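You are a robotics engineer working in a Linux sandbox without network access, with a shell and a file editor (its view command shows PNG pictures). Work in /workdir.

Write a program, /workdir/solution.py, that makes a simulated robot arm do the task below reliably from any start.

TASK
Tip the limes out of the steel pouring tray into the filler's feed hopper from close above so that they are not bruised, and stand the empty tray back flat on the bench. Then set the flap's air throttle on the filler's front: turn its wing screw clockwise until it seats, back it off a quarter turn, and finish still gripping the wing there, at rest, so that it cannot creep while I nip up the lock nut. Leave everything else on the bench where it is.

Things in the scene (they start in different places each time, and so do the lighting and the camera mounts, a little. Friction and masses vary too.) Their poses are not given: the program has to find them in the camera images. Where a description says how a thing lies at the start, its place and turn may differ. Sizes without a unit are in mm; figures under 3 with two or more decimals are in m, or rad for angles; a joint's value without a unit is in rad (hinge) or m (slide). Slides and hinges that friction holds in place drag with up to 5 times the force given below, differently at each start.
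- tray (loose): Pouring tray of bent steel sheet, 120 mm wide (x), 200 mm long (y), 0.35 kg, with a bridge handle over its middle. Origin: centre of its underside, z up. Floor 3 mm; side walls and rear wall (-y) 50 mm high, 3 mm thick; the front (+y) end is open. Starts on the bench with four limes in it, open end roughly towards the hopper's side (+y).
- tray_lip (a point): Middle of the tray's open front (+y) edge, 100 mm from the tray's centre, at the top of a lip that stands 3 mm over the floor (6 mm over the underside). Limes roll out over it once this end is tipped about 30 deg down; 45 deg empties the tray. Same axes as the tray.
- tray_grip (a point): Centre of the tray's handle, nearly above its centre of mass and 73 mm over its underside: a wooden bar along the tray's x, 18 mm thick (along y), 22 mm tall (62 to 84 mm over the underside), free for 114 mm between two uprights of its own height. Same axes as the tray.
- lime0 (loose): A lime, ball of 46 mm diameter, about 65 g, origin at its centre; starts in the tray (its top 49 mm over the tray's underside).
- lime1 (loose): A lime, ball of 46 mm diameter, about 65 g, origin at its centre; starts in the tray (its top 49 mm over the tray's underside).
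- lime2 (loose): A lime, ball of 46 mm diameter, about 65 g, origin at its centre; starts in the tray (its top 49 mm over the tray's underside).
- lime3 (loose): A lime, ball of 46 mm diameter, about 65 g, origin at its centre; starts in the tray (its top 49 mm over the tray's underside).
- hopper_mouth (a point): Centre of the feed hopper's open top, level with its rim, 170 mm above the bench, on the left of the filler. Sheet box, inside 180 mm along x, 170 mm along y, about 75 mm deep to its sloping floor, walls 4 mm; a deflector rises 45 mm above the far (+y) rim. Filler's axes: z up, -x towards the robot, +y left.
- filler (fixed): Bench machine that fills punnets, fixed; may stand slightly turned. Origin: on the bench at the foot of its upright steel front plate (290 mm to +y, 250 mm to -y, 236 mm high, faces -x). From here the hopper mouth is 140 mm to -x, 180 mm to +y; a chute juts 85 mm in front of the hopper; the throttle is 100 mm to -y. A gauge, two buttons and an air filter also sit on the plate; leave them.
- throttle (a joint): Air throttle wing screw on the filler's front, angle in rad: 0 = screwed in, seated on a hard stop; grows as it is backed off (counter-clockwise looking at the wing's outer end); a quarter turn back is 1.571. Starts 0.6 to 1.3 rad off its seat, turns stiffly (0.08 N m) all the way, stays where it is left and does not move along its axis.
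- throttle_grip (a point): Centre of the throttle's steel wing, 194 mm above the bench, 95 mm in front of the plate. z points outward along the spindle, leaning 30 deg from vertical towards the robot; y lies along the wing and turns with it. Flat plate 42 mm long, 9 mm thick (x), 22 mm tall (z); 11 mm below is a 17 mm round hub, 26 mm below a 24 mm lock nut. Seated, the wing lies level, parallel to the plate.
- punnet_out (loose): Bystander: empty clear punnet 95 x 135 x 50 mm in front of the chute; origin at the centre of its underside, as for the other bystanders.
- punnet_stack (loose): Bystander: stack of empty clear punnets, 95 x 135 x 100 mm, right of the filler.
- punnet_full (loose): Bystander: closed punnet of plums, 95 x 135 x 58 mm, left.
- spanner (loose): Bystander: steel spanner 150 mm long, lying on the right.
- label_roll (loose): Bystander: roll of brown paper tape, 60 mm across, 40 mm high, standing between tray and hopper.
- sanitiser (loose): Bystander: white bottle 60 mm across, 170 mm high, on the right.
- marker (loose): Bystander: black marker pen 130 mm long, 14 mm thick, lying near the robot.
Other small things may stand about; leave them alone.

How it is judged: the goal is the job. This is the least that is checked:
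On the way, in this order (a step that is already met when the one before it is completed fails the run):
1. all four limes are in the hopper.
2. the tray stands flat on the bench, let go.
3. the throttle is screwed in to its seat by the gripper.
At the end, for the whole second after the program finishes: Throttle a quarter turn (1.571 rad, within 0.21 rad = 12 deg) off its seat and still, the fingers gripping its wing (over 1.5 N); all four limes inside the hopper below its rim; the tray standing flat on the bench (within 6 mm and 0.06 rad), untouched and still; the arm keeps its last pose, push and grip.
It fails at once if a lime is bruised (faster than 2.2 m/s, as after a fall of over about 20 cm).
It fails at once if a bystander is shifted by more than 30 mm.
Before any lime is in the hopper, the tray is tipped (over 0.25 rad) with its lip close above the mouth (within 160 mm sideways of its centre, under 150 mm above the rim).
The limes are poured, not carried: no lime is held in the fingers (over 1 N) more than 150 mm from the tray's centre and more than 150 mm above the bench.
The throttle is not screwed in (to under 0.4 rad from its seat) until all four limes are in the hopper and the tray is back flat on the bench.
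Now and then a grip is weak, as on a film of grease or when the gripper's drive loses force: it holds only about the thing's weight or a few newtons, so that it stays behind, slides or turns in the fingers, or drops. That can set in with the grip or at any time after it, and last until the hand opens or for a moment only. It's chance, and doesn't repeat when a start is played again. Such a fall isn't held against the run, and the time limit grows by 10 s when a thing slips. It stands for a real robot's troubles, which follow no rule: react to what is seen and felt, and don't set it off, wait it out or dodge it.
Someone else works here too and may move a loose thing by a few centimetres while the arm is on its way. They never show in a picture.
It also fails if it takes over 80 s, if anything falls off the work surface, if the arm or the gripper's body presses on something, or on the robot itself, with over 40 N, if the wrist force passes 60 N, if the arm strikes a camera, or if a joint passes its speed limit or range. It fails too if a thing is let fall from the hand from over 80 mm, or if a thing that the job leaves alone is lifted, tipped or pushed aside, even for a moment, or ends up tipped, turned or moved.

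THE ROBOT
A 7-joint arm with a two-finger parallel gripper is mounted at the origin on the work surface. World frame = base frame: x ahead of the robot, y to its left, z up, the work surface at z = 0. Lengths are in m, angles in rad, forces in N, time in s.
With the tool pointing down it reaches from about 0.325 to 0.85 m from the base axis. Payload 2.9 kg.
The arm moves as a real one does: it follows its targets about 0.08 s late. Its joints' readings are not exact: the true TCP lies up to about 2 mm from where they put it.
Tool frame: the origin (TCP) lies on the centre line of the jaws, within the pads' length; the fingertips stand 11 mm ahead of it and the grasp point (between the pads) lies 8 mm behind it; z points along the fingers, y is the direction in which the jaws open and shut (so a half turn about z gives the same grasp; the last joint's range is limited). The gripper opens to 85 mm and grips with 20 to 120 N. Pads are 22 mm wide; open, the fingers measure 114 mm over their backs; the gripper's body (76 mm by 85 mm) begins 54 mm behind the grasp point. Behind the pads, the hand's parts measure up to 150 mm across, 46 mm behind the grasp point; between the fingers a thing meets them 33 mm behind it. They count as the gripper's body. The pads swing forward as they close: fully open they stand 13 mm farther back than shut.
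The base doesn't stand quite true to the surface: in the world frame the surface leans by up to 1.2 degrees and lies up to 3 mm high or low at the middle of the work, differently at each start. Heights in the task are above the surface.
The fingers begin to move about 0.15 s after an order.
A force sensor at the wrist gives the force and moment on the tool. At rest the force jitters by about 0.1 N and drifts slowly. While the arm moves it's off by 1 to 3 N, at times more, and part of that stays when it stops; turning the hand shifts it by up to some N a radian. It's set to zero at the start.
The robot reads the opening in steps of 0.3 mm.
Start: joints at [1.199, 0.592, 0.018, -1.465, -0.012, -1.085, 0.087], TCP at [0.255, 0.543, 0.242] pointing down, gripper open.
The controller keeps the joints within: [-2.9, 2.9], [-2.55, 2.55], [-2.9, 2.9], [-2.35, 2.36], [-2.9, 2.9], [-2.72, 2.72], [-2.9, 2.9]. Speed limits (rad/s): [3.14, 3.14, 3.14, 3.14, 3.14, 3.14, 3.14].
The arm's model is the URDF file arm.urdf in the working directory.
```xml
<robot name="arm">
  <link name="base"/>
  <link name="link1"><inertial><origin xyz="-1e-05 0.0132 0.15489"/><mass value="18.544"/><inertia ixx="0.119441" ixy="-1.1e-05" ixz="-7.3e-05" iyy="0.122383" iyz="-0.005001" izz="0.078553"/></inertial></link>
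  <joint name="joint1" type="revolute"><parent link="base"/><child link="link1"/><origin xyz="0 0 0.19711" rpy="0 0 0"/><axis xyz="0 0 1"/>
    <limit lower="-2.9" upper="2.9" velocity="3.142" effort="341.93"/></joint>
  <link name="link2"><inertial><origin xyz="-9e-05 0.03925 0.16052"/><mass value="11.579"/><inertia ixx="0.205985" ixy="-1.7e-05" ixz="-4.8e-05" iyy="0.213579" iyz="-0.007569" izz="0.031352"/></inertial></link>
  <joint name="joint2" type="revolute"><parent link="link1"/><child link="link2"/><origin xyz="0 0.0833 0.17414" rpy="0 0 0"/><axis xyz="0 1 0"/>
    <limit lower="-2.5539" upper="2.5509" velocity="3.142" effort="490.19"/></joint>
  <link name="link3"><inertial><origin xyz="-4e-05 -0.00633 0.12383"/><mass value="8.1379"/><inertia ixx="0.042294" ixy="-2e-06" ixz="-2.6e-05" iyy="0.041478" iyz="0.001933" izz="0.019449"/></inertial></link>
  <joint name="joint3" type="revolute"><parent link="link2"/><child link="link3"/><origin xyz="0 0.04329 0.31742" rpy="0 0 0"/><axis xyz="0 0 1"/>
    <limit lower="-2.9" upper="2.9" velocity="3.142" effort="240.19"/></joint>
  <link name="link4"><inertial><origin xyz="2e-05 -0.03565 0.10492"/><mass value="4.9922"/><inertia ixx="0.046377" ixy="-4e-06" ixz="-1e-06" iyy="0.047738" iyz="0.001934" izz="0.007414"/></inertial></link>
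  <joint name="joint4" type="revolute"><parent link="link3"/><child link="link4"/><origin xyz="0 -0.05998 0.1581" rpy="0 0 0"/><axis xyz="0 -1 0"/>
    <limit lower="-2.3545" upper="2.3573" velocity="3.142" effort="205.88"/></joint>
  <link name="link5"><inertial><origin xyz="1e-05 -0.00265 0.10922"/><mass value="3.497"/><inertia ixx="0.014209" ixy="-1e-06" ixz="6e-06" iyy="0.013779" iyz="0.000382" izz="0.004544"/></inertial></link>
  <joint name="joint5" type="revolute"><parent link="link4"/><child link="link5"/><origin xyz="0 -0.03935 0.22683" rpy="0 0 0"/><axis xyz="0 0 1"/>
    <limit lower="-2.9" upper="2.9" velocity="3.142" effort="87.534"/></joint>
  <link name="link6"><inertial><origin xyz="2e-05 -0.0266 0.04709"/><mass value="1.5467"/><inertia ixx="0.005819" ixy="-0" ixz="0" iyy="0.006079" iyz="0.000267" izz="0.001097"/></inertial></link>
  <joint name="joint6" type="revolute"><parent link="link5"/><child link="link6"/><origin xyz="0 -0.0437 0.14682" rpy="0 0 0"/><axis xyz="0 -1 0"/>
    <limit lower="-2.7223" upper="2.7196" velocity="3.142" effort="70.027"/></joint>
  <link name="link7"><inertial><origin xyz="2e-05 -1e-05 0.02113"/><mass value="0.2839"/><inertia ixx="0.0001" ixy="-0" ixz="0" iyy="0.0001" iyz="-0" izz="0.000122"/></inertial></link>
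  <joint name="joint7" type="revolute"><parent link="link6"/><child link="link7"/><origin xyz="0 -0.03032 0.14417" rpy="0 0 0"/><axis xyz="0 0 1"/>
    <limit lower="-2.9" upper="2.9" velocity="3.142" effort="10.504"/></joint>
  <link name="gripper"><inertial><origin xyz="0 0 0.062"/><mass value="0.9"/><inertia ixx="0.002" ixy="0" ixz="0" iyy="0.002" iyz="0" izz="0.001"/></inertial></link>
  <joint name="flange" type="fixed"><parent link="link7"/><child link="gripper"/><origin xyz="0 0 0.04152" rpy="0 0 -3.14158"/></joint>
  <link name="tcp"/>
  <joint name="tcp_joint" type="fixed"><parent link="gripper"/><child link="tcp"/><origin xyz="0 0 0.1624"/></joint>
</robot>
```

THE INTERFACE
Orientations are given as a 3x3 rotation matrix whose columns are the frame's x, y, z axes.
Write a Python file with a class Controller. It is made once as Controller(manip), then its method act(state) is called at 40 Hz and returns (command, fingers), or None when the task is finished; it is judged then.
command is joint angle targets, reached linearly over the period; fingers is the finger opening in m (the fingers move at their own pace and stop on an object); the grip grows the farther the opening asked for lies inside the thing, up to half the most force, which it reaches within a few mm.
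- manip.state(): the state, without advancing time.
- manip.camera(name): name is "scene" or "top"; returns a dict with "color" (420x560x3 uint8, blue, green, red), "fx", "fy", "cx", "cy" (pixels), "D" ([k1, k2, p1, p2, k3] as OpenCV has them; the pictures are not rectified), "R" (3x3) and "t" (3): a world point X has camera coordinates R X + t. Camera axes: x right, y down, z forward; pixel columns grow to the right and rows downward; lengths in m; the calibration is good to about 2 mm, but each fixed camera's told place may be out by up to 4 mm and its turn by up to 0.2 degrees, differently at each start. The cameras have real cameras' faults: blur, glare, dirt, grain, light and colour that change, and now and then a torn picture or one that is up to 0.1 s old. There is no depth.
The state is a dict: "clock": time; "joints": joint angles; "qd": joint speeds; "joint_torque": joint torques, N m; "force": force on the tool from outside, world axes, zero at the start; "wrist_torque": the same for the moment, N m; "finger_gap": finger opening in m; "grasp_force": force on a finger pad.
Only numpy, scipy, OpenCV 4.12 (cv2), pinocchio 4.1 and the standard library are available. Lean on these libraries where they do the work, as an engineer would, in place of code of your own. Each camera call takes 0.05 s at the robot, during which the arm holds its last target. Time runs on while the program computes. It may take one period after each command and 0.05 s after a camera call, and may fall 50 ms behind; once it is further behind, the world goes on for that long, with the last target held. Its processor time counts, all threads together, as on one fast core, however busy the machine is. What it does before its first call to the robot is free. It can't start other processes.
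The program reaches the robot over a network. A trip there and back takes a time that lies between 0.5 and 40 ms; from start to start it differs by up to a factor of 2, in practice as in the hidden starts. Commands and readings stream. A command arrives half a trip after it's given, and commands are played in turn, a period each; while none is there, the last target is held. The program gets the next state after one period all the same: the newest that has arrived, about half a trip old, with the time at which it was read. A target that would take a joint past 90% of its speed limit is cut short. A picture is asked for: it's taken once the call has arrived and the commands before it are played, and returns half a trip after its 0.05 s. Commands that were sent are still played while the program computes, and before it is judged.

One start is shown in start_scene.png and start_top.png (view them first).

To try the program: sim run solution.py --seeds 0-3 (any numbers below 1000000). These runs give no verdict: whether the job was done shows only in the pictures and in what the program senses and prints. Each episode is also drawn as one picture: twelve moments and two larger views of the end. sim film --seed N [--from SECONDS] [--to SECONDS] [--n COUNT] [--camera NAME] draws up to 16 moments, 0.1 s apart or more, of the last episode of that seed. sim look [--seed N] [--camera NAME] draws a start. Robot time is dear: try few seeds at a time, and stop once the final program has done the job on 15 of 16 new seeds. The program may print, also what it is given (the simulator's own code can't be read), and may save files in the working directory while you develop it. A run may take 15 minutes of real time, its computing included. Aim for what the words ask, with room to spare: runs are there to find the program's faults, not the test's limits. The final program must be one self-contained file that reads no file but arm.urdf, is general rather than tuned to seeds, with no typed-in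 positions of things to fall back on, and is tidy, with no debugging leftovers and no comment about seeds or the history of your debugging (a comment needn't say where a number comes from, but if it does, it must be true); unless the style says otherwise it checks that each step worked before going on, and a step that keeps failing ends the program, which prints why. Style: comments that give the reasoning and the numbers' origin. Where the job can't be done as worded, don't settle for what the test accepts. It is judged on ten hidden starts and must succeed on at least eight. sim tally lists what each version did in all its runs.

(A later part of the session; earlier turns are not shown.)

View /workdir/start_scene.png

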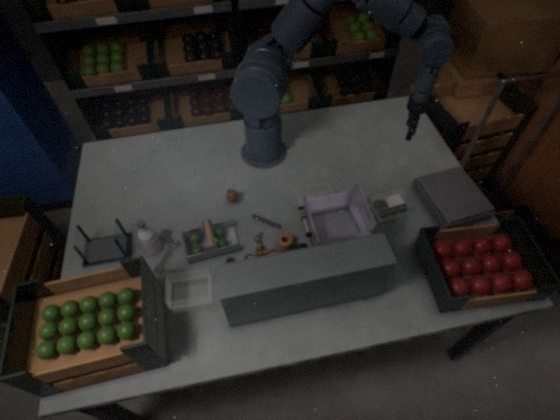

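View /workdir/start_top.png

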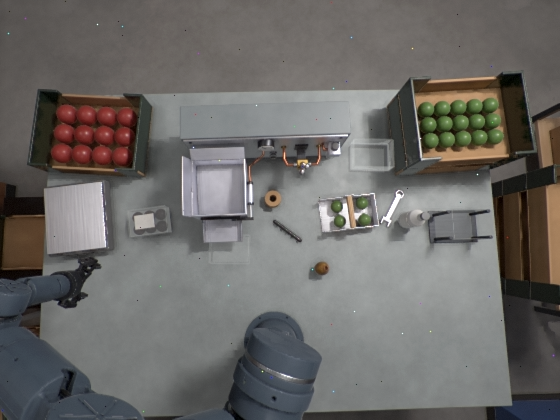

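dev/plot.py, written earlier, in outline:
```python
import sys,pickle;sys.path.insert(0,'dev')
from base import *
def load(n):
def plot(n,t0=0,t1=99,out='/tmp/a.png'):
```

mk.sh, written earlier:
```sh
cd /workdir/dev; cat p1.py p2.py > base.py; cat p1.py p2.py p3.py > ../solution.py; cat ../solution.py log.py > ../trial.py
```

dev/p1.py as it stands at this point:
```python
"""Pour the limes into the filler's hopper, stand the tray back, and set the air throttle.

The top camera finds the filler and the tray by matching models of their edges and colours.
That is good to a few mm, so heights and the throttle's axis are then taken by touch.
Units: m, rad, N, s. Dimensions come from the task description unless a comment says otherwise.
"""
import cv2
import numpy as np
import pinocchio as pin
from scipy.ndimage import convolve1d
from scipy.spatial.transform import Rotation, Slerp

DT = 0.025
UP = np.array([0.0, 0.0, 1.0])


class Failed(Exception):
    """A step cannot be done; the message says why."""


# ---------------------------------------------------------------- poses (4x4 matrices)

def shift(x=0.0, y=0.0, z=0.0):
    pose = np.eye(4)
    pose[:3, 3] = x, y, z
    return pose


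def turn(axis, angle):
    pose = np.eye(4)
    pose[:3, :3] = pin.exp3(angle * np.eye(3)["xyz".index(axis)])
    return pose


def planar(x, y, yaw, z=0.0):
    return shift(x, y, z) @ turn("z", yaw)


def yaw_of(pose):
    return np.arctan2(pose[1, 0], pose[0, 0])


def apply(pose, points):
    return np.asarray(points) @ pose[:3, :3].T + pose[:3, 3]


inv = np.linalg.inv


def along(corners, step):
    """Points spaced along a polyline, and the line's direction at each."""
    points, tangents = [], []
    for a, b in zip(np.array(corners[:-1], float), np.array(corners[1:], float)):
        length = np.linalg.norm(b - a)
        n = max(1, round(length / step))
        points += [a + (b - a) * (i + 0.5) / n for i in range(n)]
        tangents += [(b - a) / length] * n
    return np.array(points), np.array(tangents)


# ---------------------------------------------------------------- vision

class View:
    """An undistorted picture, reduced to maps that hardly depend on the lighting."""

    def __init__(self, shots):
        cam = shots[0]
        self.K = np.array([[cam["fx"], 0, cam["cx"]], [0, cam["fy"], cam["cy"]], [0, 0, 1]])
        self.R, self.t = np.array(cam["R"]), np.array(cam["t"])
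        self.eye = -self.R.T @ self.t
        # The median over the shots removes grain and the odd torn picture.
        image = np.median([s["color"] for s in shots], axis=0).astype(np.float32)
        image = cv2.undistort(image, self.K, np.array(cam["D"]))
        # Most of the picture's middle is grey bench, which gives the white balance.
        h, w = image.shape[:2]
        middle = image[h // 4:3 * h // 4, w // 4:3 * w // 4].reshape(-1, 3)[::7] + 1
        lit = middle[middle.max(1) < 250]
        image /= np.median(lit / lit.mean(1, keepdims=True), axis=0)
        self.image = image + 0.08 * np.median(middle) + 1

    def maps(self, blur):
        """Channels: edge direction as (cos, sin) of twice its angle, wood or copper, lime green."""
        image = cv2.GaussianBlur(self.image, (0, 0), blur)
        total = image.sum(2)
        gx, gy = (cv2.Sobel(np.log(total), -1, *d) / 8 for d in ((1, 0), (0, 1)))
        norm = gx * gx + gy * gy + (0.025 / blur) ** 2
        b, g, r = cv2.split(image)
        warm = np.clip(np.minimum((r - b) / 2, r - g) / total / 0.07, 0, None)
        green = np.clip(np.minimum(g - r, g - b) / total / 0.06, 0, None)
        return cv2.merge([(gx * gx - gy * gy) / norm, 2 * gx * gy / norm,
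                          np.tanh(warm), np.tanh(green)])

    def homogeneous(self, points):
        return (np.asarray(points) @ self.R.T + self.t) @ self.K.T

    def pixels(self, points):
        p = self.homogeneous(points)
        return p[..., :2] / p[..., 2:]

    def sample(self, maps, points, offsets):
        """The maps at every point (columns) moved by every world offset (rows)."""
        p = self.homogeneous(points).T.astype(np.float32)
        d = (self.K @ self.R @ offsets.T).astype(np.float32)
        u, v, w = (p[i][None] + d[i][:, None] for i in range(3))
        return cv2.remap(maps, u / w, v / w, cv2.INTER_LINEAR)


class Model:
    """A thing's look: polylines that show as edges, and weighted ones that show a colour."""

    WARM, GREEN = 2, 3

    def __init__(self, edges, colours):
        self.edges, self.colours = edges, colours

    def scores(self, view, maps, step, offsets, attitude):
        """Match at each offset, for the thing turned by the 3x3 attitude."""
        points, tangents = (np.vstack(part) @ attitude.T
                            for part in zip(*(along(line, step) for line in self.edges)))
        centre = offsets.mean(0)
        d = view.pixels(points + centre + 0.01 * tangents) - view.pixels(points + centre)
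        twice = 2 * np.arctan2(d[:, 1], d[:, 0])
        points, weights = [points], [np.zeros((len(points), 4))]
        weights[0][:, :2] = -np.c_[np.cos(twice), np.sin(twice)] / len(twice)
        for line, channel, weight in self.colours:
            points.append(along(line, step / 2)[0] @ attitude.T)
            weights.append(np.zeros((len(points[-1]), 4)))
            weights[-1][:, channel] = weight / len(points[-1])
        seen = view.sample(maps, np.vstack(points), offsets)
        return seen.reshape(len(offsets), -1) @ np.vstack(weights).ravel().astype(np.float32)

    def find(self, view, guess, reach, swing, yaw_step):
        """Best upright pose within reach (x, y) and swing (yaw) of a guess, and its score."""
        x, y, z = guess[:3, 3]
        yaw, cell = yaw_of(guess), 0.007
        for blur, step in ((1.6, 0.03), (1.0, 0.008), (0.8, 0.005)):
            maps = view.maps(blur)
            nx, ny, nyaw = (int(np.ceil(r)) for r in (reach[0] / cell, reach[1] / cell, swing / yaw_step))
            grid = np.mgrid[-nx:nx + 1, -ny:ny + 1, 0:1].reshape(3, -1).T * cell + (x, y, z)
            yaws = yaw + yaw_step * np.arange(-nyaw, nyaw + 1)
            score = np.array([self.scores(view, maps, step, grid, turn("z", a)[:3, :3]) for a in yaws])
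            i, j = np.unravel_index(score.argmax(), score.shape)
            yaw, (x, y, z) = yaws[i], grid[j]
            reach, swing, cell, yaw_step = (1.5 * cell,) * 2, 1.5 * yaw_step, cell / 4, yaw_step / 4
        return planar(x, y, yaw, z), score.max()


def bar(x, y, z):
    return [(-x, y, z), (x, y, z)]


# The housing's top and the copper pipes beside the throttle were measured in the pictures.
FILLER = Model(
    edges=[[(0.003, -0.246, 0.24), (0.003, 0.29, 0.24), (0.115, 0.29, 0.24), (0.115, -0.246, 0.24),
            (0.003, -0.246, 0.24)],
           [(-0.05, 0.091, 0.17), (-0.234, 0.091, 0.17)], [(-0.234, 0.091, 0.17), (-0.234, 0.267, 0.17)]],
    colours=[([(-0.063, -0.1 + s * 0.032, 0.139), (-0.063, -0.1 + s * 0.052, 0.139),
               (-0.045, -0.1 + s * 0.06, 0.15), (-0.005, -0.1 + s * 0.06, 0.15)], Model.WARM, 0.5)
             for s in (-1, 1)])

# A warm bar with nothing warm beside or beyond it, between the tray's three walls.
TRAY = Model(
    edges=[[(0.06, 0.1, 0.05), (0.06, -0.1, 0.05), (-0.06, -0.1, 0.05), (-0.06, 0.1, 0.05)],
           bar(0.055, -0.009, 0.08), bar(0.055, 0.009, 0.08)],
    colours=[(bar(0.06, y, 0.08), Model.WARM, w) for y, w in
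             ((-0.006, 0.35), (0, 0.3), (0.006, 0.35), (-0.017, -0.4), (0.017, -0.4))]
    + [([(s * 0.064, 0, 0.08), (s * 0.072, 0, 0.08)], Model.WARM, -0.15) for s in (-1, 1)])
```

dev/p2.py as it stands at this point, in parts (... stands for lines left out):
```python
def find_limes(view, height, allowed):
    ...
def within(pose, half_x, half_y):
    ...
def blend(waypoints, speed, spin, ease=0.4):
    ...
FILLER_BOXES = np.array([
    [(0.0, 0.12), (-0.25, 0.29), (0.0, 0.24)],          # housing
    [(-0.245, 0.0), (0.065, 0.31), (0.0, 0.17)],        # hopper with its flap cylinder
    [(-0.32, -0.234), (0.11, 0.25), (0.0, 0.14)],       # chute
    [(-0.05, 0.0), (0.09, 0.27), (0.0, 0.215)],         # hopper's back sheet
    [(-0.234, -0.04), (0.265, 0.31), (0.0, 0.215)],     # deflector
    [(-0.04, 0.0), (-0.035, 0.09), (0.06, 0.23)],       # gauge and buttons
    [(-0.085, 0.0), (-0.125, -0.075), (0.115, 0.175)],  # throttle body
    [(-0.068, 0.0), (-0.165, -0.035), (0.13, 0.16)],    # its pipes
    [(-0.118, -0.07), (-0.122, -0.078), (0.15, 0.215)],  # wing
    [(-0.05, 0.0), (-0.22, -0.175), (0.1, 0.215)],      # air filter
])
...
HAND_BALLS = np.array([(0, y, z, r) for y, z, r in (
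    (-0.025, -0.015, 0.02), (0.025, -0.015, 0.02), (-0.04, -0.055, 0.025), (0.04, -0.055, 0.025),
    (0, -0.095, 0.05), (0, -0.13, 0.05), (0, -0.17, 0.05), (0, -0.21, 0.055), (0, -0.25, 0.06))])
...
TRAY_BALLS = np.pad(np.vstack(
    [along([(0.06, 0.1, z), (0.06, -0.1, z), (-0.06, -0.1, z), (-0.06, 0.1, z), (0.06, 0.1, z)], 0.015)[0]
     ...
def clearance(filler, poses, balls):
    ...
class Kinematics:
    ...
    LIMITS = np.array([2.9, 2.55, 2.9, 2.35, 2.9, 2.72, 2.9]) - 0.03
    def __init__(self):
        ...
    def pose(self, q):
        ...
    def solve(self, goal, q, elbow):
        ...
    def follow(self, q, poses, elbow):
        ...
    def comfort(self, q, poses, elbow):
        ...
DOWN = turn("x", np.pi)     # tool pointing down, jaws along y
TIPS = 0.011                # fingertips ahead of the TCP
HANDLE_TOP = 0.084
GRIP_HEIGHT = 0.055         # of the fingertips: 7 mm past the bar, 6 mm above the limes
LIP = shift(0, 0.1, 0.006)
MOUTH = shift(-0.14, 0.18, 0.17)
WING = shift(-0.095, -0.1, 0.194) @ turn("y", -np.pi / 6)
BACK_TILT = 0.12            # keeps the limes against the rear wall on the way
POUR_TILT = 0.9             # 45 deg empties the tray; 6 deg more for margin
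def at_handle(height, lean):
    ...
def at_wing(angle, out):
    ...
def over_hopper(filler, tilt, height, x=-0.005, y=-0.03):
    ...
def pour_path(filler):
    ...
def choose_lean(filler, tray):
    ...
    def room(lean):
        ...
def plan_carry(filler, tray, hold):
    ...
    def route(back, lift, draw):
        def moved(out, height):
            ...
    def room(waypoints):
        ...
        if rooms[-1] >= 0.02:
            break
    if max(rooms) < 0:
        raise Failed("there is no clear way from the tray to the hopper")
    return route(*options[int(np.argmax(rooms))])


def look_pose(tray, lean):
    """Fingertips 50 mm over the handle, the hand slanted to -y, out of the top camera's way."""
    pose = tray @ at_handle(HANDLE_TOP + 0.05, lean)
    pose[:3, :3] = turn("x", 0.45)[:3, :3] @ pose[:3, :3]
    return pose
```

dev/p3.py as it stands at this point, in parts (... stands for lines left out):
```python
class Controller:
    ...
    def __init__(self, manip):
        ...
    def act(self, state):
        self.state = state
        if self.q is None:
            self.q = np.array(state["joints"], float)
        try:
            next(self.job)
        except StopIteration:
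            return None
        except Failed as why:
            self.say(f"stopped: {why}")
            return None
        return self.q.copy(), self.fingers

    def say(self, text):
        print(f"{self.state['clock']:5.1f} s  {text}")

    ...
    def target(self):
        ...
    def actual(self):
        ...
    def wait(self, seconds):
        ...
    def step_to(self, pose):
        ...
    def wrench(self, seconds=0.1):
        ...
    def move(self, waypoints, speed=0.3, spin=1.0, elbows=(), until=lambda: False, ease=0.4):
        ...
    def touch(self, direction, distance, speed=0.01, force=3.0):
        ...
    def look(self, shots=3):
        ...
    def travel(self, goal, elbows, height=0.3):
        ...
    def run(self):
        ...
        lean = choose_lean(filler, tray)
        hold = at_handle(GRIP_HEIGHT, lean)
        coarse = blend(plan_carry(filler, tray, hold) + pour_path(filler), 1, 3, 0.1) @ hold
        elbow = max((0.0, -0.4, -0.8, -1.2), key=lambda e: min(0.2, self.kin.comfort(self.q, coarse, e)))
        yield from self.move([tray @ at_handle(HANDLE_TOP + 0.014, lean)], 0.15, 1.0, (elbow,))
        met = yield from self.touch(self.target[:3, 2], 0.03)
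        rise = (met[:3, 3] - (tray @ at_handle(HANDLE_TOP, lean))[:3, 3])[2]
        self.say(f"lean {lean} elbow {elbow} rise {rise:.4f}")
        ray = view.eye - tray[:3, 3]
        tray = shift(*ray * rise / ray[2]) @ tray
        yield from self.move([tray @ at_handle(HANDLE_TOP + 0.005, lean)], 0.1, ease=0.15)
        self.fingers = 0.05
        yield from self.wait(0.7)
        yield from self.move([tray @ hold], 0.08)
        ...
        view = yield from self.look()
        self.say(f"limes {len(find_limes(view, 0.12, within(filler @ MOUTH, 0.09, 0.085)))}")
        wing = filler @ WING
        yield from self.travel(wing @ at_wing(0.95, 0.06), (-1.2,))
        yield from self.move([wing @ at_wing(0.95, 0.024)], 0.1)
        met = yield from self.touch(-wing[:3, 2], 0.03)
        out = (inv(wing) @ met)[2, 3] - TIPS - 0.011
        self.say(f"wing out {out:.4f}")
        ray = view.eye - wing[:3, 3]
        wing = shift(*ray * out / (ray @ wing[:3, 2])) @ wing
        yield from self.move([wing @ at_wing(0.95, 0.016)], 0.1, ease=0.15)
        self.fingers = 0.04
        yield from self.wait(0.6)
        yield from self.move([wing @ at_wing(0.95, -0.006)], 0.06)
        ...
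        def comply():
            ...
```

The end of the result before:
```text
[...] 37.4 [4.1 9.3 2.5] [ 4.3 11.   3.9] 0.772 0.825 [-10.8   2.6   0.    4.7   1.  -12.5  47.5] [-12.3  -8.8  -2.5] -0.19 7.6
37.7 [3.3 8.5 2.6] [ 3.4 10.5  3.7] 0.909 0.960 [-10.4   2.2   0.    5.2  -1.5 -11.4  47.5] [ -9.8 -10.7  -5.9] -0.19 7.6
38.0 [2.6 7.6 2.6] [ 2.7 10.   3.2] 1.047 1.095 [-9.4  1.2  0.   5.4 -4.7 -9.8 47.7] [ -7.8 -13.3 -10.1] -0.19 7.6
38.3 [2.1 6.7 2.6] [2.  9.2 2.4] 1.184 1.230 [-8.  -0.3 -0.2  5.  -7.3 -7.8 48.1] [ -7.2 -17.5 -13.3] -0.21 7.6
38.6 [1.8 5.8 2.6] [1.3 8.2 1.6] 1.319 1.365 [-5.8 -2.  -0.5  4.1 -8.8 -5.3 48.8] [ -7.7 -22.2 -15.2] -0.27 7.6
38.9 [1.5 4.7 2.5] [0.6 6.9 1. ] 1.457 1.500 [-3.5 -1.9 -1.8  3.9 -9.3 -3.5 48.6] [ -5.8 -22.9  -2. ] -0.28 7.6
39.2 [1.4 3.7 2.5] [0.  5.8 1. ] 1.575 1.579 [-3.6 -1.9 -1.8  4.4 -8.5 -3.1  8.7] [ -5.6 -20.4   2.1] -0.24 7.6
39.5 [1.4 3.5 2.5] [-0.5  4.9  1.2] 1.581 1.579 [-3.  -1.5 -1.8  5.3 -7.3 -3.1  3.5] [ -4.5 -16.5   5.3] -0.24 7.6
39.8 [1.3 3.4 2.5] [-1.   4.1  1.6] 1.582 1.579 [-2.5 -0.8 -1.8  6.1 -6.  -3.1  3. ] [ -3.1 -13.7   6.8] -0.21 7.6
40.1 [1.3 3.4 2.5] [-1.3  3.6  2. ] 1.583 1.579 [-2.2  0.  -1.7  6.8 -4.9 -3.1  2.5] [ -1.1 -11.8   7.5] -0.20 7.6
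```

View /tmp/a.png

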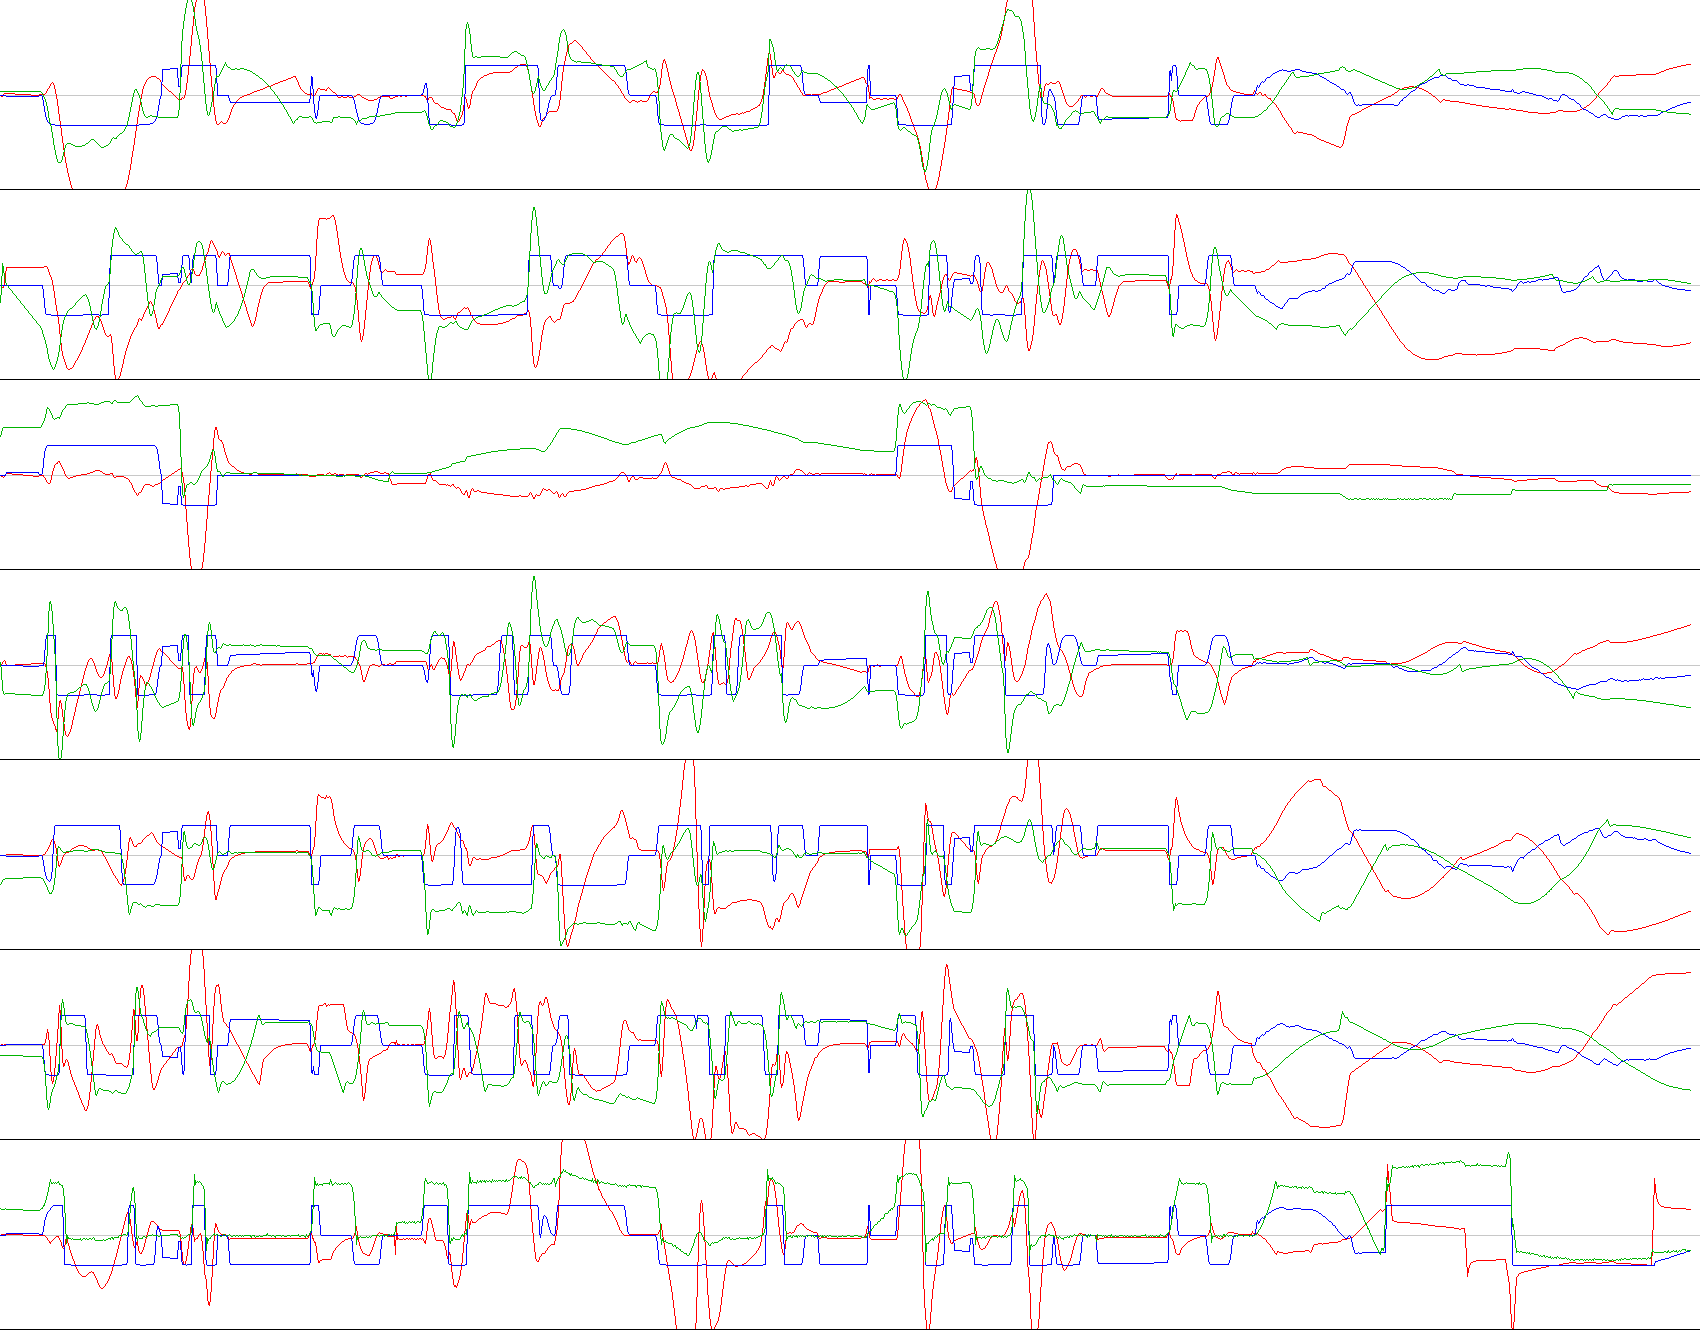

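```bash
cd /workdir; cat > dev/a2.py <<'E'
from plot import *
np.set_printoptions(precision=3,suppress=True,linewidth=200)
CH=[(2,[(0,0,0),(0,.06,0),(0,.043,.317)],.08),(3,[(0,0,0),(0,0,.158),(0,.02,.158),(0,-.06,.158)],.075),(4,[(0,0,0),(0,-.05,0),(0,-.039,.227)],.065),(5,[(0,0,0),(0,.015,.147),(0,-.044,.147)],.055),(6,[(0,0,0),(0,-.04,0),(0,-.03,.144)],.05),(7,[(0,0,0),(0,0,.13)],.042)]
def balls(q):
    K.pose(q);return np.vstack([np.pad(apply(K.data.oMi[j].homogeneous,along(l,.025)[0]),((0,0),(0,1)),constant_values=r) for j,l,r in CH])
ims=[]
for n in('logs/226168_8674.pkl','logs/226168_8676.pkl'):
    L,D=load(n);t,_,c=L['pics'][6];v=View([c]);im=cv2.resize(np.clip(v.image,0,255).astype(np.uint8),None,fx=1.7,fy=1.7)
    for b in balls(D['joints'][np.searchsorted(D['clock'],t)]):
        cv2.circle(im,tuple((v.pixels(b[:3])*1.7).astype(int).tolist()),int(b[3]*344*1.7/v.homogeneous(b[:3])[2]),(0,255,255),1)
    ims.append(im)
cv2.imwrite('/tmp/a.png',np.hstack(ims))
q0=np.array([1.199, 0.592, 0.018, -1.465, -0.012, -1.085, 0.087]);eye=np.array([.31,0,1.28])
def vis(q,t):
    B=balls(q);r=[]
    for p in apply(t,[(-.06,0,.08),(0,0,.08),(.06,0,.08)]):
        u=(eye-p)/np.linalg.norm(eye-p);r.append((np.linalg.norm(np.cross(B[:,:3]-p,u),axis=1)-B[:,3]).min())
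    return min(r)
for sl,lean in((.45,.15),(.45,0),(.45,-.15),(.6,.15),(.6,0),(.6,-.15)):
  print(sl,lean)
  for x,y in((.34,-.34),(.34,-.15),(.41,-.29),(.45,-.2),(.55,-.13),(.55,-.32)):
    t=planar(x,y,0);p=t@at_handle(.134,0);p[:3,:3]=(turn('x',sl)@turn('y',-lean))[:3,:3]@p[:3,:3];o=[]
    for e in(0,.4,.8,1.2,1.5):
        try: q=K.follow(q0,blend([K.pose(q0),shift(.6,0,.3)@DOWN,p],1,3),e)[-1];o.append('%4.0f/%.2f'%(vis(q,t)*1e3,-q[3]))
        except Failed: o.append('    -    ')
    print('  ',x,y,*o)
E
python3 dev/a2.py
```

View /tmp/a.png

```text
0.45 0.15
   0.34 -0.34  -51/1.60   24/1.75   33/1.90   33/2.03   33/2.11
   0.34 -0.15  -42/2.02   13/2.16   14/2.29     -         -    
   0.41 -0.29  -59/1.59   20/1.75   28/1.90   28/2.03   28/2.12
   0.45 -0.2  -39/1.70   15/1.85   18/2.00   18/2.13   18/2.22
   0.55 -0.13   -9/1.56   12/1.72   12/1.88   12/2.03   12/2.12
   0.55 -0.32  -37/1.18   14/1.34   32/1.51   32/1.66   32/1.75
0.45 0
   0.34 -0.34  -70/1.52    3/1.68   33/1.83   33/1.95   33/2.03
   0.34 -0.15  -49/1.93   -6/2.08   13/2.21     -         -    
   0.41 -0.29  -65/1.50   -2/1.65   29/1.80   29/1.93   29/2.01
   0.45 -0.2  -46/1.59   -5/1.74   21/1.89   21/2.02   21/2.11
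   0.55 -0.13  -24/1.43   -3/1.59   17/1.74   17/1.88   17/1.97
   0.55 -0.32  -43/1.02  -12/1.19   35/1.36   35/1.51   35/1.60
0.45 -0.15
   0.34 -0.34  -68/1.44  -20/1.60   34/1.75   34/1.87   34/1.94
   0.34 -0.15  -63/1.84  -26/1.99   15/2.13   15/2.24   15/2.31
   0.41 -0.29  -68/1.39  -24/1.55   32/1.70   32/1.83   32/1.90
   0.45 -0.2  -59/1.47  -27/1.63   23/1.78   23/1.91   23/1.98
   0.55 -0.13  -41/1.28  -27/1.44   12/1.60   12/1.73   12/1.82
   0.55 -0.32  -50/0.84  -41/1.02   32/1.19   32/1.35   32/1.43
0.6 0.15
   0.34 -0.34  -45/1.48   26/1.63   42/1.78   42/1.91   42/1.99
   0.34 -0.15  -39/1.93   24/2.07   24/2.20     -         -    
   0.41 -0.29  -41/1.48   34/1.63   37/1.78   37/1.92   37/2.01
   0.45 -0.2  -53/1.60   28/1.75   28/1.90   28/2.04   28/2.13
   0.55 -0.13  -39/1.48   22/1.64   22/1.79   22/1.94   22/2.04
   0.55 -0.32  -52/1.04   22/1.21   40/1.38   40/1.53   40/1.62
0.6 0
   0.34 -0.34  -63/1.39    4/1.55   43/1.70   43/1.83   43/1.91
   0.34 -0.15  -59/1.85   10/1.99   24/2.13   24/2.25     -    
   0.41 -0.29  -63/1.38   12/1.53   38/1.69   38/1.82   38/1.90
   0.45 -0.2  -70/1.49   10/1.64   30/1.79   30/1.93   30/2.01
   0.55 -0.13  -49/1.34    3/1.50   26/1.66   26/1.80   26/1.89
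   0.55 -0.32  -60/0.87   -6/1.04   44/1.22   44/1.37   44/1.46
0.6 -0.15
   0.34 -0.34  -66/1.31  -18/1.47   43/1.62   43/1.75   43/1.82
   0.34 -0.15  -69/1.76  -10/1.90   25/2.04   25/2.16   25/2.24
   0.41 -0.29  -67/1.27  -11/1.43   40/1.58   40/1.72   40/1.79
   0.45 -0.2  -66/1.38   -8/1.53   33/1.68   33/1.81   33/1.89
   0.55 -0.13  -63/1.19  -18/1.35   22/1.51   22/1.65   22/1.74
   0.55 -0.32  -63/0.67  -39/0.85   42/1.04   42/1.20   42/1.29
```

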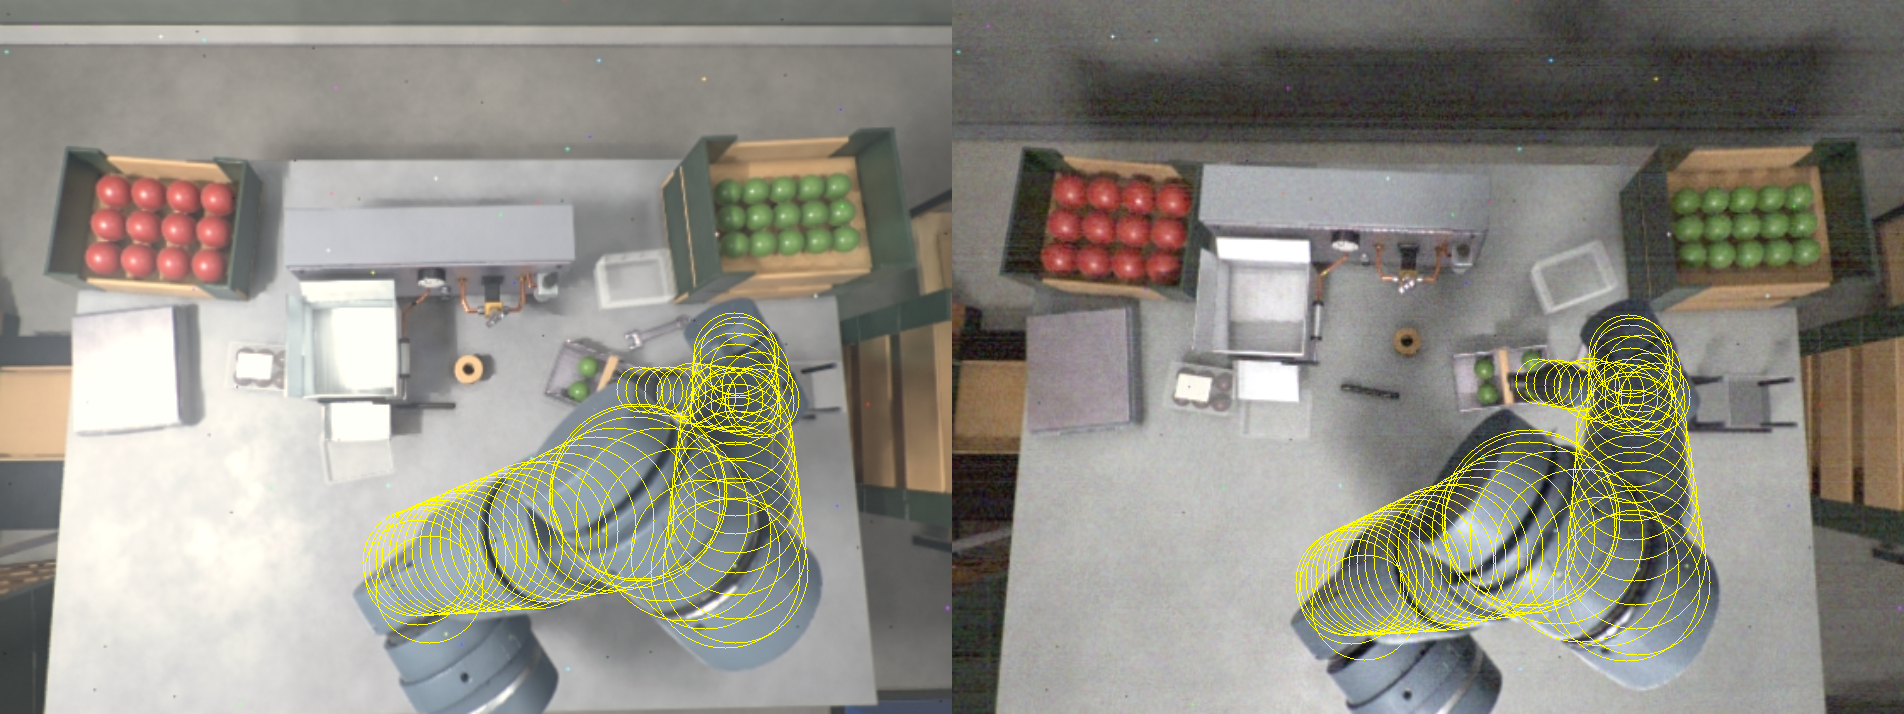

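```bash
cd /workdir/dev; python3 - <<'E'
s=open('p1.py').read()
s=s.replace('''    """A step cannot be done; the message says why."""
''','''    """The job cannot go on; the message says why."""


class Setback(Exception):
    """A step did not work this time and may be tried again."""
''')
open('p1.py','w').write(s)
s=open('p2.py').read()
s=s.replace("def look_pose(tray, lean):","def look_pose(tray, lean):").replace('turn("x", 0.45)','turn("x", 0.5)')
open('p2.py','w').write(s)
E
cat > p3.py <<'E'


# ---------------------------------------------------------------- the robot

class Robot:
    """Basic actions. Each is a generator that yields once per control period."""

    def __init__(self, manip):
        self.manip = manip
        self.kin = Kinematics()
        self.state = self.q = None
        self.fingers = 0.0

    def say(self, text):
        print(f"{self.state['clock']:5.1f} s  {text}")

    @property
    def target(self):
        return self.kin.pose(self.q)

    @property
    def actual(self):
        return self.kin.pose(np.array(self.state["joints"]))

    @property
    def gap(self):
        return self.state["finger_gap"]

    def step_to(self, pose):
        self.q = self.kin.solve(pose, self.q, self.q[2])

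    def wait(self, seconds):
        for _ in range(round(seconds / DT)):
            yield

    def set_fingers(self, opening):
        """Move the fingers and wait until they have stopped."""
        self.fingers = opening
        yield from self.wait(0.25)
        for _ in range(12):
            before = self.gap
            yield from self.wait(0.1)
            if abs(self.gap - before) < 0.0005:
                break

    def tare(self):
        """Force and moment at rest: the sensor's offset changes with every move."""
        yield from self.wait(0.2)
        readings = []
        for _ in range(4):
            yield
            readings.append(np.r_[self.state["force"], self.state["wrist_torque"]])
        return np.mean(readings, axis=0)

    def move(self, waypoints, speed=0.3, spin=1.0, elbows=(), ease=0.4, watch=None, limit=25.0):
        """Go through the tool poses, ending with the first of the elbow angles that is in reach."""
        poses = blend([self.target, *waypoints], speed, spin, ease)
        choices = [*elbows, self.q[2]]
        for i, elbow in enumerate(choices):
            try:
                path = self.kin.follow(self.q, poses, elbow)
                break
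            except Failed:
                if i == len(choices) - 1:
                    raise
        slow = max(1, np.abs(np.diff(path, axis=0)).max() / DT / 2.0)    # joints under 2 rad/s
        times = np.linspace(0, len(path) - 1, round(len(path) * slow))
        allowed = limit + np.linalg.norm(self.state["force"])
        for self.q in np.array([np.interp(times, range(len(path)), joint) for joint in path.T]).T:
            yield
            if np.linalg.norm(self.state["force"]) > allowed:
                self.q = np.array(self.state["joints"])
                raise Setback("the hand met something")
            if watch:
                watch()

    def travel(self, goal, elbows=(), height=0.3):
        """Cross above the filler (0.24 high), on a bow that keeps the elbow from folding up."""
        above = [shift(z=max(0, height - p[2, 3])) @ p for p in (self.target, goal)]
        line = blend(above, 1, 3, 0.1)
        middle = line[len(line) // 2]
        radius = np.linalg.norm(middle[:2, 3])
        middle[:2, 3] *= 1 + min(max(0, 0.48 - radius), np.linalg.norm(goal[:2, 3] - middle[:2, 3]) / 2) / radius
        yield from self.move([above[0], middle, above[1], goal], 0.45, 1.2, elbows, 0.5)

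    def touch(self, direction, distance, speed=0.013, force=3.5):
        """Creep on until something is felt; gives the tool's pose there, or None."""
        zero = (yield from self.tare())[:3]
        start = self.target
        for travel in np.arange(0, distance, speed * DT):
            self.step_to(shift(*direction * travel) @ start)
            yield
            if (zero - self.state["force"]) @ direction > force:
                met = self.actual
                self.step_to(met)
                return met
        return None

    def look(self, shots=3):
        yield from self.wait(0.15)
        return View([self.manip.camera("top") for _ in range(shots)])


# ---------------------------------------------------------------- the job

FIRM = 25.0     # a sound grip reads about 60 N, a weak one a few N


class Controller(Robot):

    def __init__(self, manip):
        cv2.setNumThreads(1)
        super().__init__(manip)
        self.job = self.run()

    def act(self, state):
        self.state = state
        if self.q is None:
            self.q = np.array(state["joints"], float)
        try:
            next(self.job)
        except StopIteration:
            return None
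        except (Failed, Setback) as why:
            self.say(f"stopped: {why}")
            return None
        return self.q.copy(), self.fingers

    def run(self):
        yield from self.survey()
        yield from self.empty_tray()
        yield from self.set_throttle()

    def survey(self):
        self.aside = self.target
        for _ in range(3):
            view = yield from self.look(5)
            self.filler, filler_score = FILLER.find(view, shift(0.65, 0), (0.25, 0.35), 0.25, 0.025)
            self.tray, self.tray_score = TRAY.find(view, shift(0.5, -0.15), (0.25, 0.35), 0.9, 0.1)
            if filler_score > 0.7 and self.tray_score > 0.45:
                break
        else:
            raise Failed("the filler and the tray cannot be made out")
        self.eye = view.eye
        self.say(f"filler {self.filler[:2,3].round(4)} {yaw_of(self.filler):.3f} {filler_score:.2f} tray {self.tray[:2,3].round(4)} {yaw_of(self.tray):.3f} {self.tray_score:.2f}")

    def along_sight(self, pose, offset, axis):
        """The pose moved along the camera's line of sight, until it is `offset` along the axis."""
        ray = self.eye - pose[:3, 3]
        return shift(*ray * offset / (ray @ axis)) @ pose

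    # ------------------------------------------------------------ tray

    def empty_tray(self):
        yield from self.travel(look_pose(self.tray, choose_lean(self.filler, self.tray)), LOOK_ELBOWS)
        for _ in range(6):
            view = yield from self.look()
            tray, score = TRAY.find(view, self.tray, (0.07, 0.07), 0.4, 0.1)
            poured = len(find_limes(view, 0.12, within(self.filler @ MOUTH, 0.09, 0.085)))
            self.say(f"tray moved {(inv(self.tray)@tray)[:2,3].round(4)} {yaw_of(inv(self.tray)@tray):.3f} {score:.2f} poured {poured}")
            if score < 0.6 * self.tray_score:
                raise Failed("lost tray")
            self.tray = tray
            if poured >= 4:
                return
            lean = choose_lean(self.filler, self.tray)
            try:
                yield from self.grip_tray(lean)
                yield from self.pour(lean)
            except Setback as why:
                self.say(why)
                if self.target[2, 3] > 0.14:
                    yield from self.travel(self.aside, (0.0,))
                    view = yield from self.look()
                    self.manip.camera("scene")
                    self.tray, score = TRAY.find(view, shift(0.5, -0.05), (0.25, 0.4), 0.9, 0.1)
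                    yield from self.travel(look_pose(self.tray, choose_lean(self.filler, self.tray)), LOOK_ELBOWS)
                    continue
            yield from self.set_fingers(0.05)
            yield from self.move([self.tray @ at_handle(0.115, lean)], 0.15, ease=0.25)
            self.fingers = 0.0
            yield from self.move([look_pose(self.tray, lean)], elbows=LOOK_ELBOWS)
        raise Failed("the limes are still not in the hopper")

    def grip_tray(self, lean):
        """Feel for the handle's top with the shut fingers, then take the bar between the pads."""
        hold = at_handle(GRIP_HEIGHT, lean)
        whole = blend(plan_carry(self.filler, self.tray, hold) + pour_path(self.filler), 1, 3, 0.1) @ hold
        elbow = max((0.4, 0.0, -0.4, -0.8, -1.2), key=lambda e: min(0.2, self.kin.comfort(self.q, whole, e)))
        yield from self.move([self.tray @ at_handle(HANDLE_TOP + 0.016, lean)], 0.15, 0.8, (elbow,))
        met = yield from self.touch(self.target[:3, 2], 0.031)
        if met is None:
            raise Setback("the handle is not where it was seen")
        rise = (met - self.tray @ at_handle(HANDLE_TOP, lean))[2, 3]
        self.say(f"lean {lean} elbow {elbow} rise {rise:.4f}")
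        self.tray = self.along_sight(self.tray, rise, UP)
        yield from self.move([self.tray @ at_handle(HANDLE_TOP + 0.008, lean)], 0.1, ease=0.15)
        yield from self.set_fingers(0.05)
        yield from self.move([self.tray @ hold], 0.06, limit=12)
        yield from self.set_fingers(0.0)
        self.check_tray()

    def check_tray(self):
        if self.gap < 0.012:
            raise Setback("the tray is not in the fingers")
        if self.gap > 0.021 or self.state["grasp_force"] < FIRM:
            raise Setback("the grip on the tray is weak")

    def pour(self, lean):
        hold = at_handle(GRIP_HEIGHT, lean)
        route = [p @ hold for p in plan_carry(self.filler, self.tray, hold)]
        tipping = [p @ hold for p in pour_path(self.filler)]
        self.say("lift")
        yield from self.move(route, 0.22, 0.8, watch=self.check_tray)
        self.say("pour")
        yield from self.move(tipping, 0.3, 0.8, watch=self.check_tray)
        yield from self.wait(0.5)
        yield from self.move(tipping[::-1] + route[:2:-1] + [shift(z=0.008) @ route[2], shift(z=0.022) @ route[0]], 0.25, 1.2, watch=self.check_tray)
        met = yield from self.touch(-UP, 0.032, 0.018, 4.5)
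        if met is None:
            raise Setback("the bench was not felt under the tray")
        self.say(f"down {(met - route[0])[:3,3].round(4)}")

    # ------------------------------------------------------------ throttle

    def set_throttle(self):
        self.angle = 0.95       # the middle of its starting range; the closing pads square it up
        yield from self.find_wing()
        seat = None
        for _ in range(5):
            try:
                yield from self.grip_wing()
                if seat is None:
                    seat = yield from self.seat_wing()
                yield from self.back_off(seat)
                return
            except Setback as why:
                self.say(why)
                yield from self.set_fingers(0.04)
        raise Failed("the throttle could not be set")

    def find_wing(self):
        """Feel for the wing's top, and put the open fingers beside the wing."""
        self.wing = self.wing0 = self.filler @ WING
        yield from self.travel(self.wing @ at_wing(self.angle, 0.06), (-1.2,))
        yield from self.move([self.wing @ at_wing(self.angle, 0.026)], 0.1, ease=0.25)
        met = yield from self.touch(-self.wing[:3, 2], 0.032)
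        if met is None:
            raise Failed("the wing is not where it was seen")
        out = (inv(self.wing) @ met)[2, 3] - TIPS - 0.011
        self.say(f"wing out {out:.4f}")
        self.wing = self.along_sight(self.wing, out, self.wing[:3, 2])
        yield from self.move([self.wing @ at_wing(self.angle, 0.018)], 0.1, ease=0.15)
        yield from self.set_fingers(0.055)
        yield from self.move([self.wing @ at_wing(self.angle, WING_DEPTH)], 0.05, limit=12)

    def comply(self):
        """One period at the wing: give way to the force, and report the moment on the hand."""
        axes = self.wing[:3, :3]
        force = (self.state["force"] - self.zero[:3]) @ axes
        self.wing = self.wing @ shift(*np.clip(force / (2000, 2000, 6000), -0.012, 0.012) * DT)
        self.step_to(self.wing @ at_wing(self.angle, WING_DEPTH))
        yield
        return (self.state["wrist_torque"] - self.zero[3:]) @ axes[:, 2]

    def check_wing(self):
        if self.gap < 0.005:
            raise Setback("the wing is not in the fingers")
        if self.gap > 0.0105 or self.state["grasp_force"] < FIRM:
            raise Setback("the grip on the wing is weak")

    def hand_angle(self):
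        return yaw_of(inv(self.wing) @ self.actual) + np.pi / 2

    def grip_wing(self):
        self.zero = yield from self.tare()
        for self.fingers in np.r_[np.arange(0.04, 0, -0.016 * DT), np.zeros(16)]:
            yield from self.comply()
        self.check_wing()

    def seat_wing(self):
        drag = []
        p0 = (inv(self.wing0) @ self.actual)[:2, 3]
        while self.angle > -0.25:
            self.angle -= (0.45 if self.angle > 0.15 else 0.15) * DT
            moment = yield from self.comply()
            self.check_wing()
            if self.angle > 0.15:
                drag.append(moment)
            elif moment > np.median(drag[-20:] or 0.4) + 0.35:
                seat = self.hand_angle()
                self.p1 = (inv(self.wing0) @ self.actual)[:2, 3]
                self.say(f"seat {seat:.3f} drag {np.median(drag[-20:]):.2f}")
                yield from self.wait(0.2)
                return seat
        raise Setback("no seat was felt")

    def back_off(self, seat):
        goal = seat + np.pi / 2 + 0.01
        while abs(goal - self.angle) > 1e-6:
            self.angle += np.clip(goal - self.angle, -0.5 * DT, 0.5 * DT)
            yield from self.comply()
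            self.check_wing()
        for _ in range(40):
            self.angle += 0.08 * (yield from self.comply()) * DT
            self.check_wing()
        yield from self.wait(0.4)
        self.check_wing()
        p2 = (inv(self.wing0) @ self.actual)[:2, 3]
        self.say(f"done {self.hand_angle() - seat:.3f} axis {self.p1[0]:.4f} {p2[1]:.4f} grip {self.state['grasp_force']:.0f}")
E
cat >> p2.py <<'E'
E
sed -i 's/^BACK_TILT/WING_DEPTH = -0.006        # fingertips 5 mm above the hub, with 17 mm of the wing in the pads\nLOOK_ELBOWS = (1.0, 0.7, 0.4, 0.0, -0.5)     # to the right, it does not hide the tray\nBACK_TILT/' p2.py
sh mk.sh; cd ..; time sim run trial.py --seeds 0-3,8,11,13,16
```

```text
seed 0: stopped at 80.00 s: out of time (80.0 s, 1.64 s of it while the program computed)
  peaks (forces smoothed over 0.04 s; joint_speed as a share of its limit): {'wrist_N': 20.38, 'joint_speed': 0.55}
  printed:
    logs/226535_11593.pkl
      0.1 s  filler [ 0.6513 -0.0267] -0.123 1.33 tray [ 0.5066 -0.2397] 0.319 1.21
      3.9 s  tray moved [0.0004 0.0012] 0.000 1.13 poured 0
      7.0 s  lean 0.15 elbow 0.4 rise -0.0005
      9.5 s  lift
     12.5 s  pour
     19.8 s  down [0.0003 0.0003 0.0001]
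     22.1 s  tray moved [0.0014 0.0014] 0.006 0.93 poured 1
     25.2 s  lean 0.15 elbow 0.4 rise 0.0001
     27.8 s  lift
     30.7 s  pour
     38.0 s  down [ 0.0006  0.0008 -0.0002]
     40.4 s  tray moved [0.0019 0.0017] 0.012 0.94 poured 1
     43.5 s  lean 0.15 elbow 0.4 rise 0.0001
     46.0 s  lift
     49.0 s  pour
     56.2 s  down [ 0.0007  0.0009 -0.0002]
     58.6 s  tray moved [-0.0038  0.0023] -0.050 0.89 poured 1
     61.7 s  lean 0.15 elbow 0.4 rise 0.0000
     64.3 s  lift
     67.2 s  pour
     74.5 s  down [ 0.0004  0.0004 -0.0002]
     76.8 s  tray moved [0.0034 0.0022] -0.031 0.92 poured 1
     79.9 s  lean 0.15 elbow 0.4 rise 0.0000
seed 1: ran (43.0 s, 0.96 s of it while the program computed)
  peaks (forces smoothed over 0.04 s; joint_speed as a share of its limit): {'wrist_N': 28.92, 'joint_speed': 0.64}
  printed:
    logs/226535_11596.pkl
      0.1 s  filler [0.5874 0.0923] 0.116 1.36 tray [ 0.5236 -0.1251] 0.137 1.11
      3.6 s  tray moved [0.0126 0.0018] -0.031 0.67 poured 0
      7.3 s  lean 0.4 elbow -0.8 rise -0.0008
      9.8 s  lift
     12.9 s  pour
     20.9 s  the hand met something
     23.6 s  tray moved [-0.0277  0.0087] 0.050 0.77 poured 4
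     28.9 s  wing out -0.0040
     36.9 s  seat -0.023 drag 0.18
     41.7 s  done 1.578 axis 0.0099 -0.0051 grip 64
seed 2: ran (41.42 s, 1.02 s of it while the program computed)
  peaks (forces smoothed over 0.04 s; joint_speed as a share of its limit): {'wrist_N': 13.93, 'joint_speed': 0.64}
  printed:
    logs/226535_11598.pkl
      0.1 s  filler [ 0.7226 -0.0241] 0.022 1.64 tray [ 0.3526 -0.2961] -0.475 1.20
      4.2 s  tray moved [-0.0008  0.0016] 0.006 1.05 poured 0
      7.7 s  lean 0.15 elbow -0.4 rise -0.0050
     10.2 s  lift
     13.1 s  pour
     20.3 s  down [-0.0021  0.0008  0.0005]
     22.8 s  tray moved [0.0096 0.0034] 0.025 1.06 poured 4
     27.3 s  wing out 0.0019
     35.3 s  seat -0.008 drag 0.26
     40.1 s  done 1.565 axis -0.0022 0.0004 grip 60
seed 3: ran (42.8 s, 1.14 s of it while the program computed)
  peaks (forces smoothed over 0.04 s; joint_speed as a share of its limit): {'wrist_N': 27.55, 'joint_speed': 0.64}
  printed:
    logs/226535_11595.pkl
      0.1 s  filler [0.7148 0.0788] 0.005 1.55 tray [ 0.3539 -0.2992] -0.269 1.19
      4.3 s  tray moved [-0.0038 -0.001 ] -0.019 1.12 poured 0
      7.9 s  lean 0.15 elbow -0.4 rise -0.0062
     10.4 s  lift
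     13.8 s  pour
     21.3 s  down [-0.0024  0.0011 -0.0001]
     23.8 s  tray moved [-0.0003 -0.0005] -0.006 1.15 poured 4
     28.6 s  wing out 0.0033
     36.7 s  seat -0.039 drag 0.39
     41.5 s  done 1.563 axis 0.0001 0.0030 grip 58
seed 8: ran (41.86 s, 1.18 s of it while the program computed)
  peaks (forces smoothed over 0.04 s; joint_speed as a share of its limit): {'wrist_N': 21.64, 'joint_speed': 0.64}
  printed:
    logs/226611_15007.pkl
      0.1 s  filler [0.6526 0.0512] 0.083 1.36 tray [ 0.4786 -0.2673] -0.169 1.27
      4.0 s  tray moved [-0.014  -0.0011] -0.012 1.04 poured 0
      7.3 s  lean 0.15 elbow 0.0 rise 0.0002
      9.8 s  lift
     12.8 s  pour
     20.2 s  down [ 0.0003 -0.0002 -0.0005]
     22.6 s  tray moved [ 0.0164 -0.0019] -0.000 1.04 poured 4
     27.6 s  wing out -0.0016
     35.8 s  seat -0.052 drag 0.28
     40.5 s  done 1.579 axis 0.0060 0.0041 grip 62
seed 11: ran (46.12 s, 1.08 s of it while the program computed)
  peaks (forces smoothed over 0.04 s; joint_speed as a share of its limit): {'wrist_N': 23.61, 'joint_speed': 0.63}
  printed:
    logs/226616_15411.pkl
      0.1 s  filler [0.5524 0.1413] -0.108 1.19 tray [ 0.3823 -0.2668] -0.650 0.57
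      4.2 s  tray moved [0.0017 0.0079] 0.019 0.48 poured 0
      7.7 s  lean 0.15 elbow -0.8 rise -0.0011
     10.2 s  lift
     14.1 s  pour
     22.1 s  down [-0.     -0.0004 -0.    ]
     24.9 s  tray moved [-0.0002  0.001 ] 0.019 0.42 poured 4
     32.1 s  wing out -0.0077
     40.0 s  seat -0.011 drag 0.33
     44.8 s  done 1.579 axis 0.0105 0.0058 grip 62
seed 13: ran (42.79 s, 1.18 s of it while the program computed)
  peaks (forces smoothed over 0.04 s; joint_speed as a share of its limit): {'wrist_N': 29.99, 'joint_speed': 0.64}
  printed:
    logs/226619_15678.pkl
      0.1 s  filler [0.5822 0.0866] 0.045 1.38 tray [ 0.4409 -0.2484] -0.113 1.12
      4.1 s  tray moved [0.0003 0.0009] -0.000 1.02 poured 0
      7.3 s  lean 0.15 elbow -0.4 rise -0.0005
      9.9 s  lift
     13.2 s  pour
     20.7 s  down [-0.0011  0.0008 -0.0002]
     23.2 s  tray moved [0.0024 0.0025] -0.013 0.88 poured 4
     28.6 s  wing out -0.0009
     36.7 s  seat -0.037 drag 0.22
     41.5 s  done 1.575 axis 0.0054 -0.0004 grip 63
seed 16: ran (43.73 s, 0.88 s of it while the program computed)
  peaks (forces smoothed over 0.04 s; joint_speed as a share of its limit): {'wrist_N': 19.71, 'joint_speed': 0.63}
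  printed:
    logs/226675_18194.pkl
      0.1 s  filler [0.552  0.1221] -0.022 1.34 tray [ 0.4554 -0.2839] 0.081 1.14
      3.9 s  tray moved [0.     0.0004] 0.000 0.99 poured 0
      6.7 s  lean 0.15 elbow -0.4 rise 0.0056
      9.2 s  lift
     12.9 s  pour
     20.9 s  down [ 0.0002  0.0002 -0.0001]
     23.4 s  tray moved [ 0.0043 -0.0017] -0.006 0.96 poured 4
     29.6 s  wing out -0.0007
     37.6 s  seat -0.035 drag 0.22
     42.4 s  done 1.587 axis 0.0098 0.0065 grip 61
seed 0 drawn, picture: /workdir/pics/film_18_0.png
seed 1 drawn, picture: /workdir/pics/film_18_1.png
seed 2 drawn, picture: /workdir/pics/film_18_2.png
seed 3 drawn, picture: /workdir/pics/film_18_3.png
seed 8 drawn, picture: /workdir/pics/film_18_8.png
seed 11 drawn, picture: /workdir/pics/film_18_11.png
seed 13 drawn, picture: /workdir/pics/film_18_13.png
seed 16 drawn, picture: /workdir/pics/film_18_16.png
8 run

real	3m47.353s
user	0m0.043s
sys	0m0.014s
```

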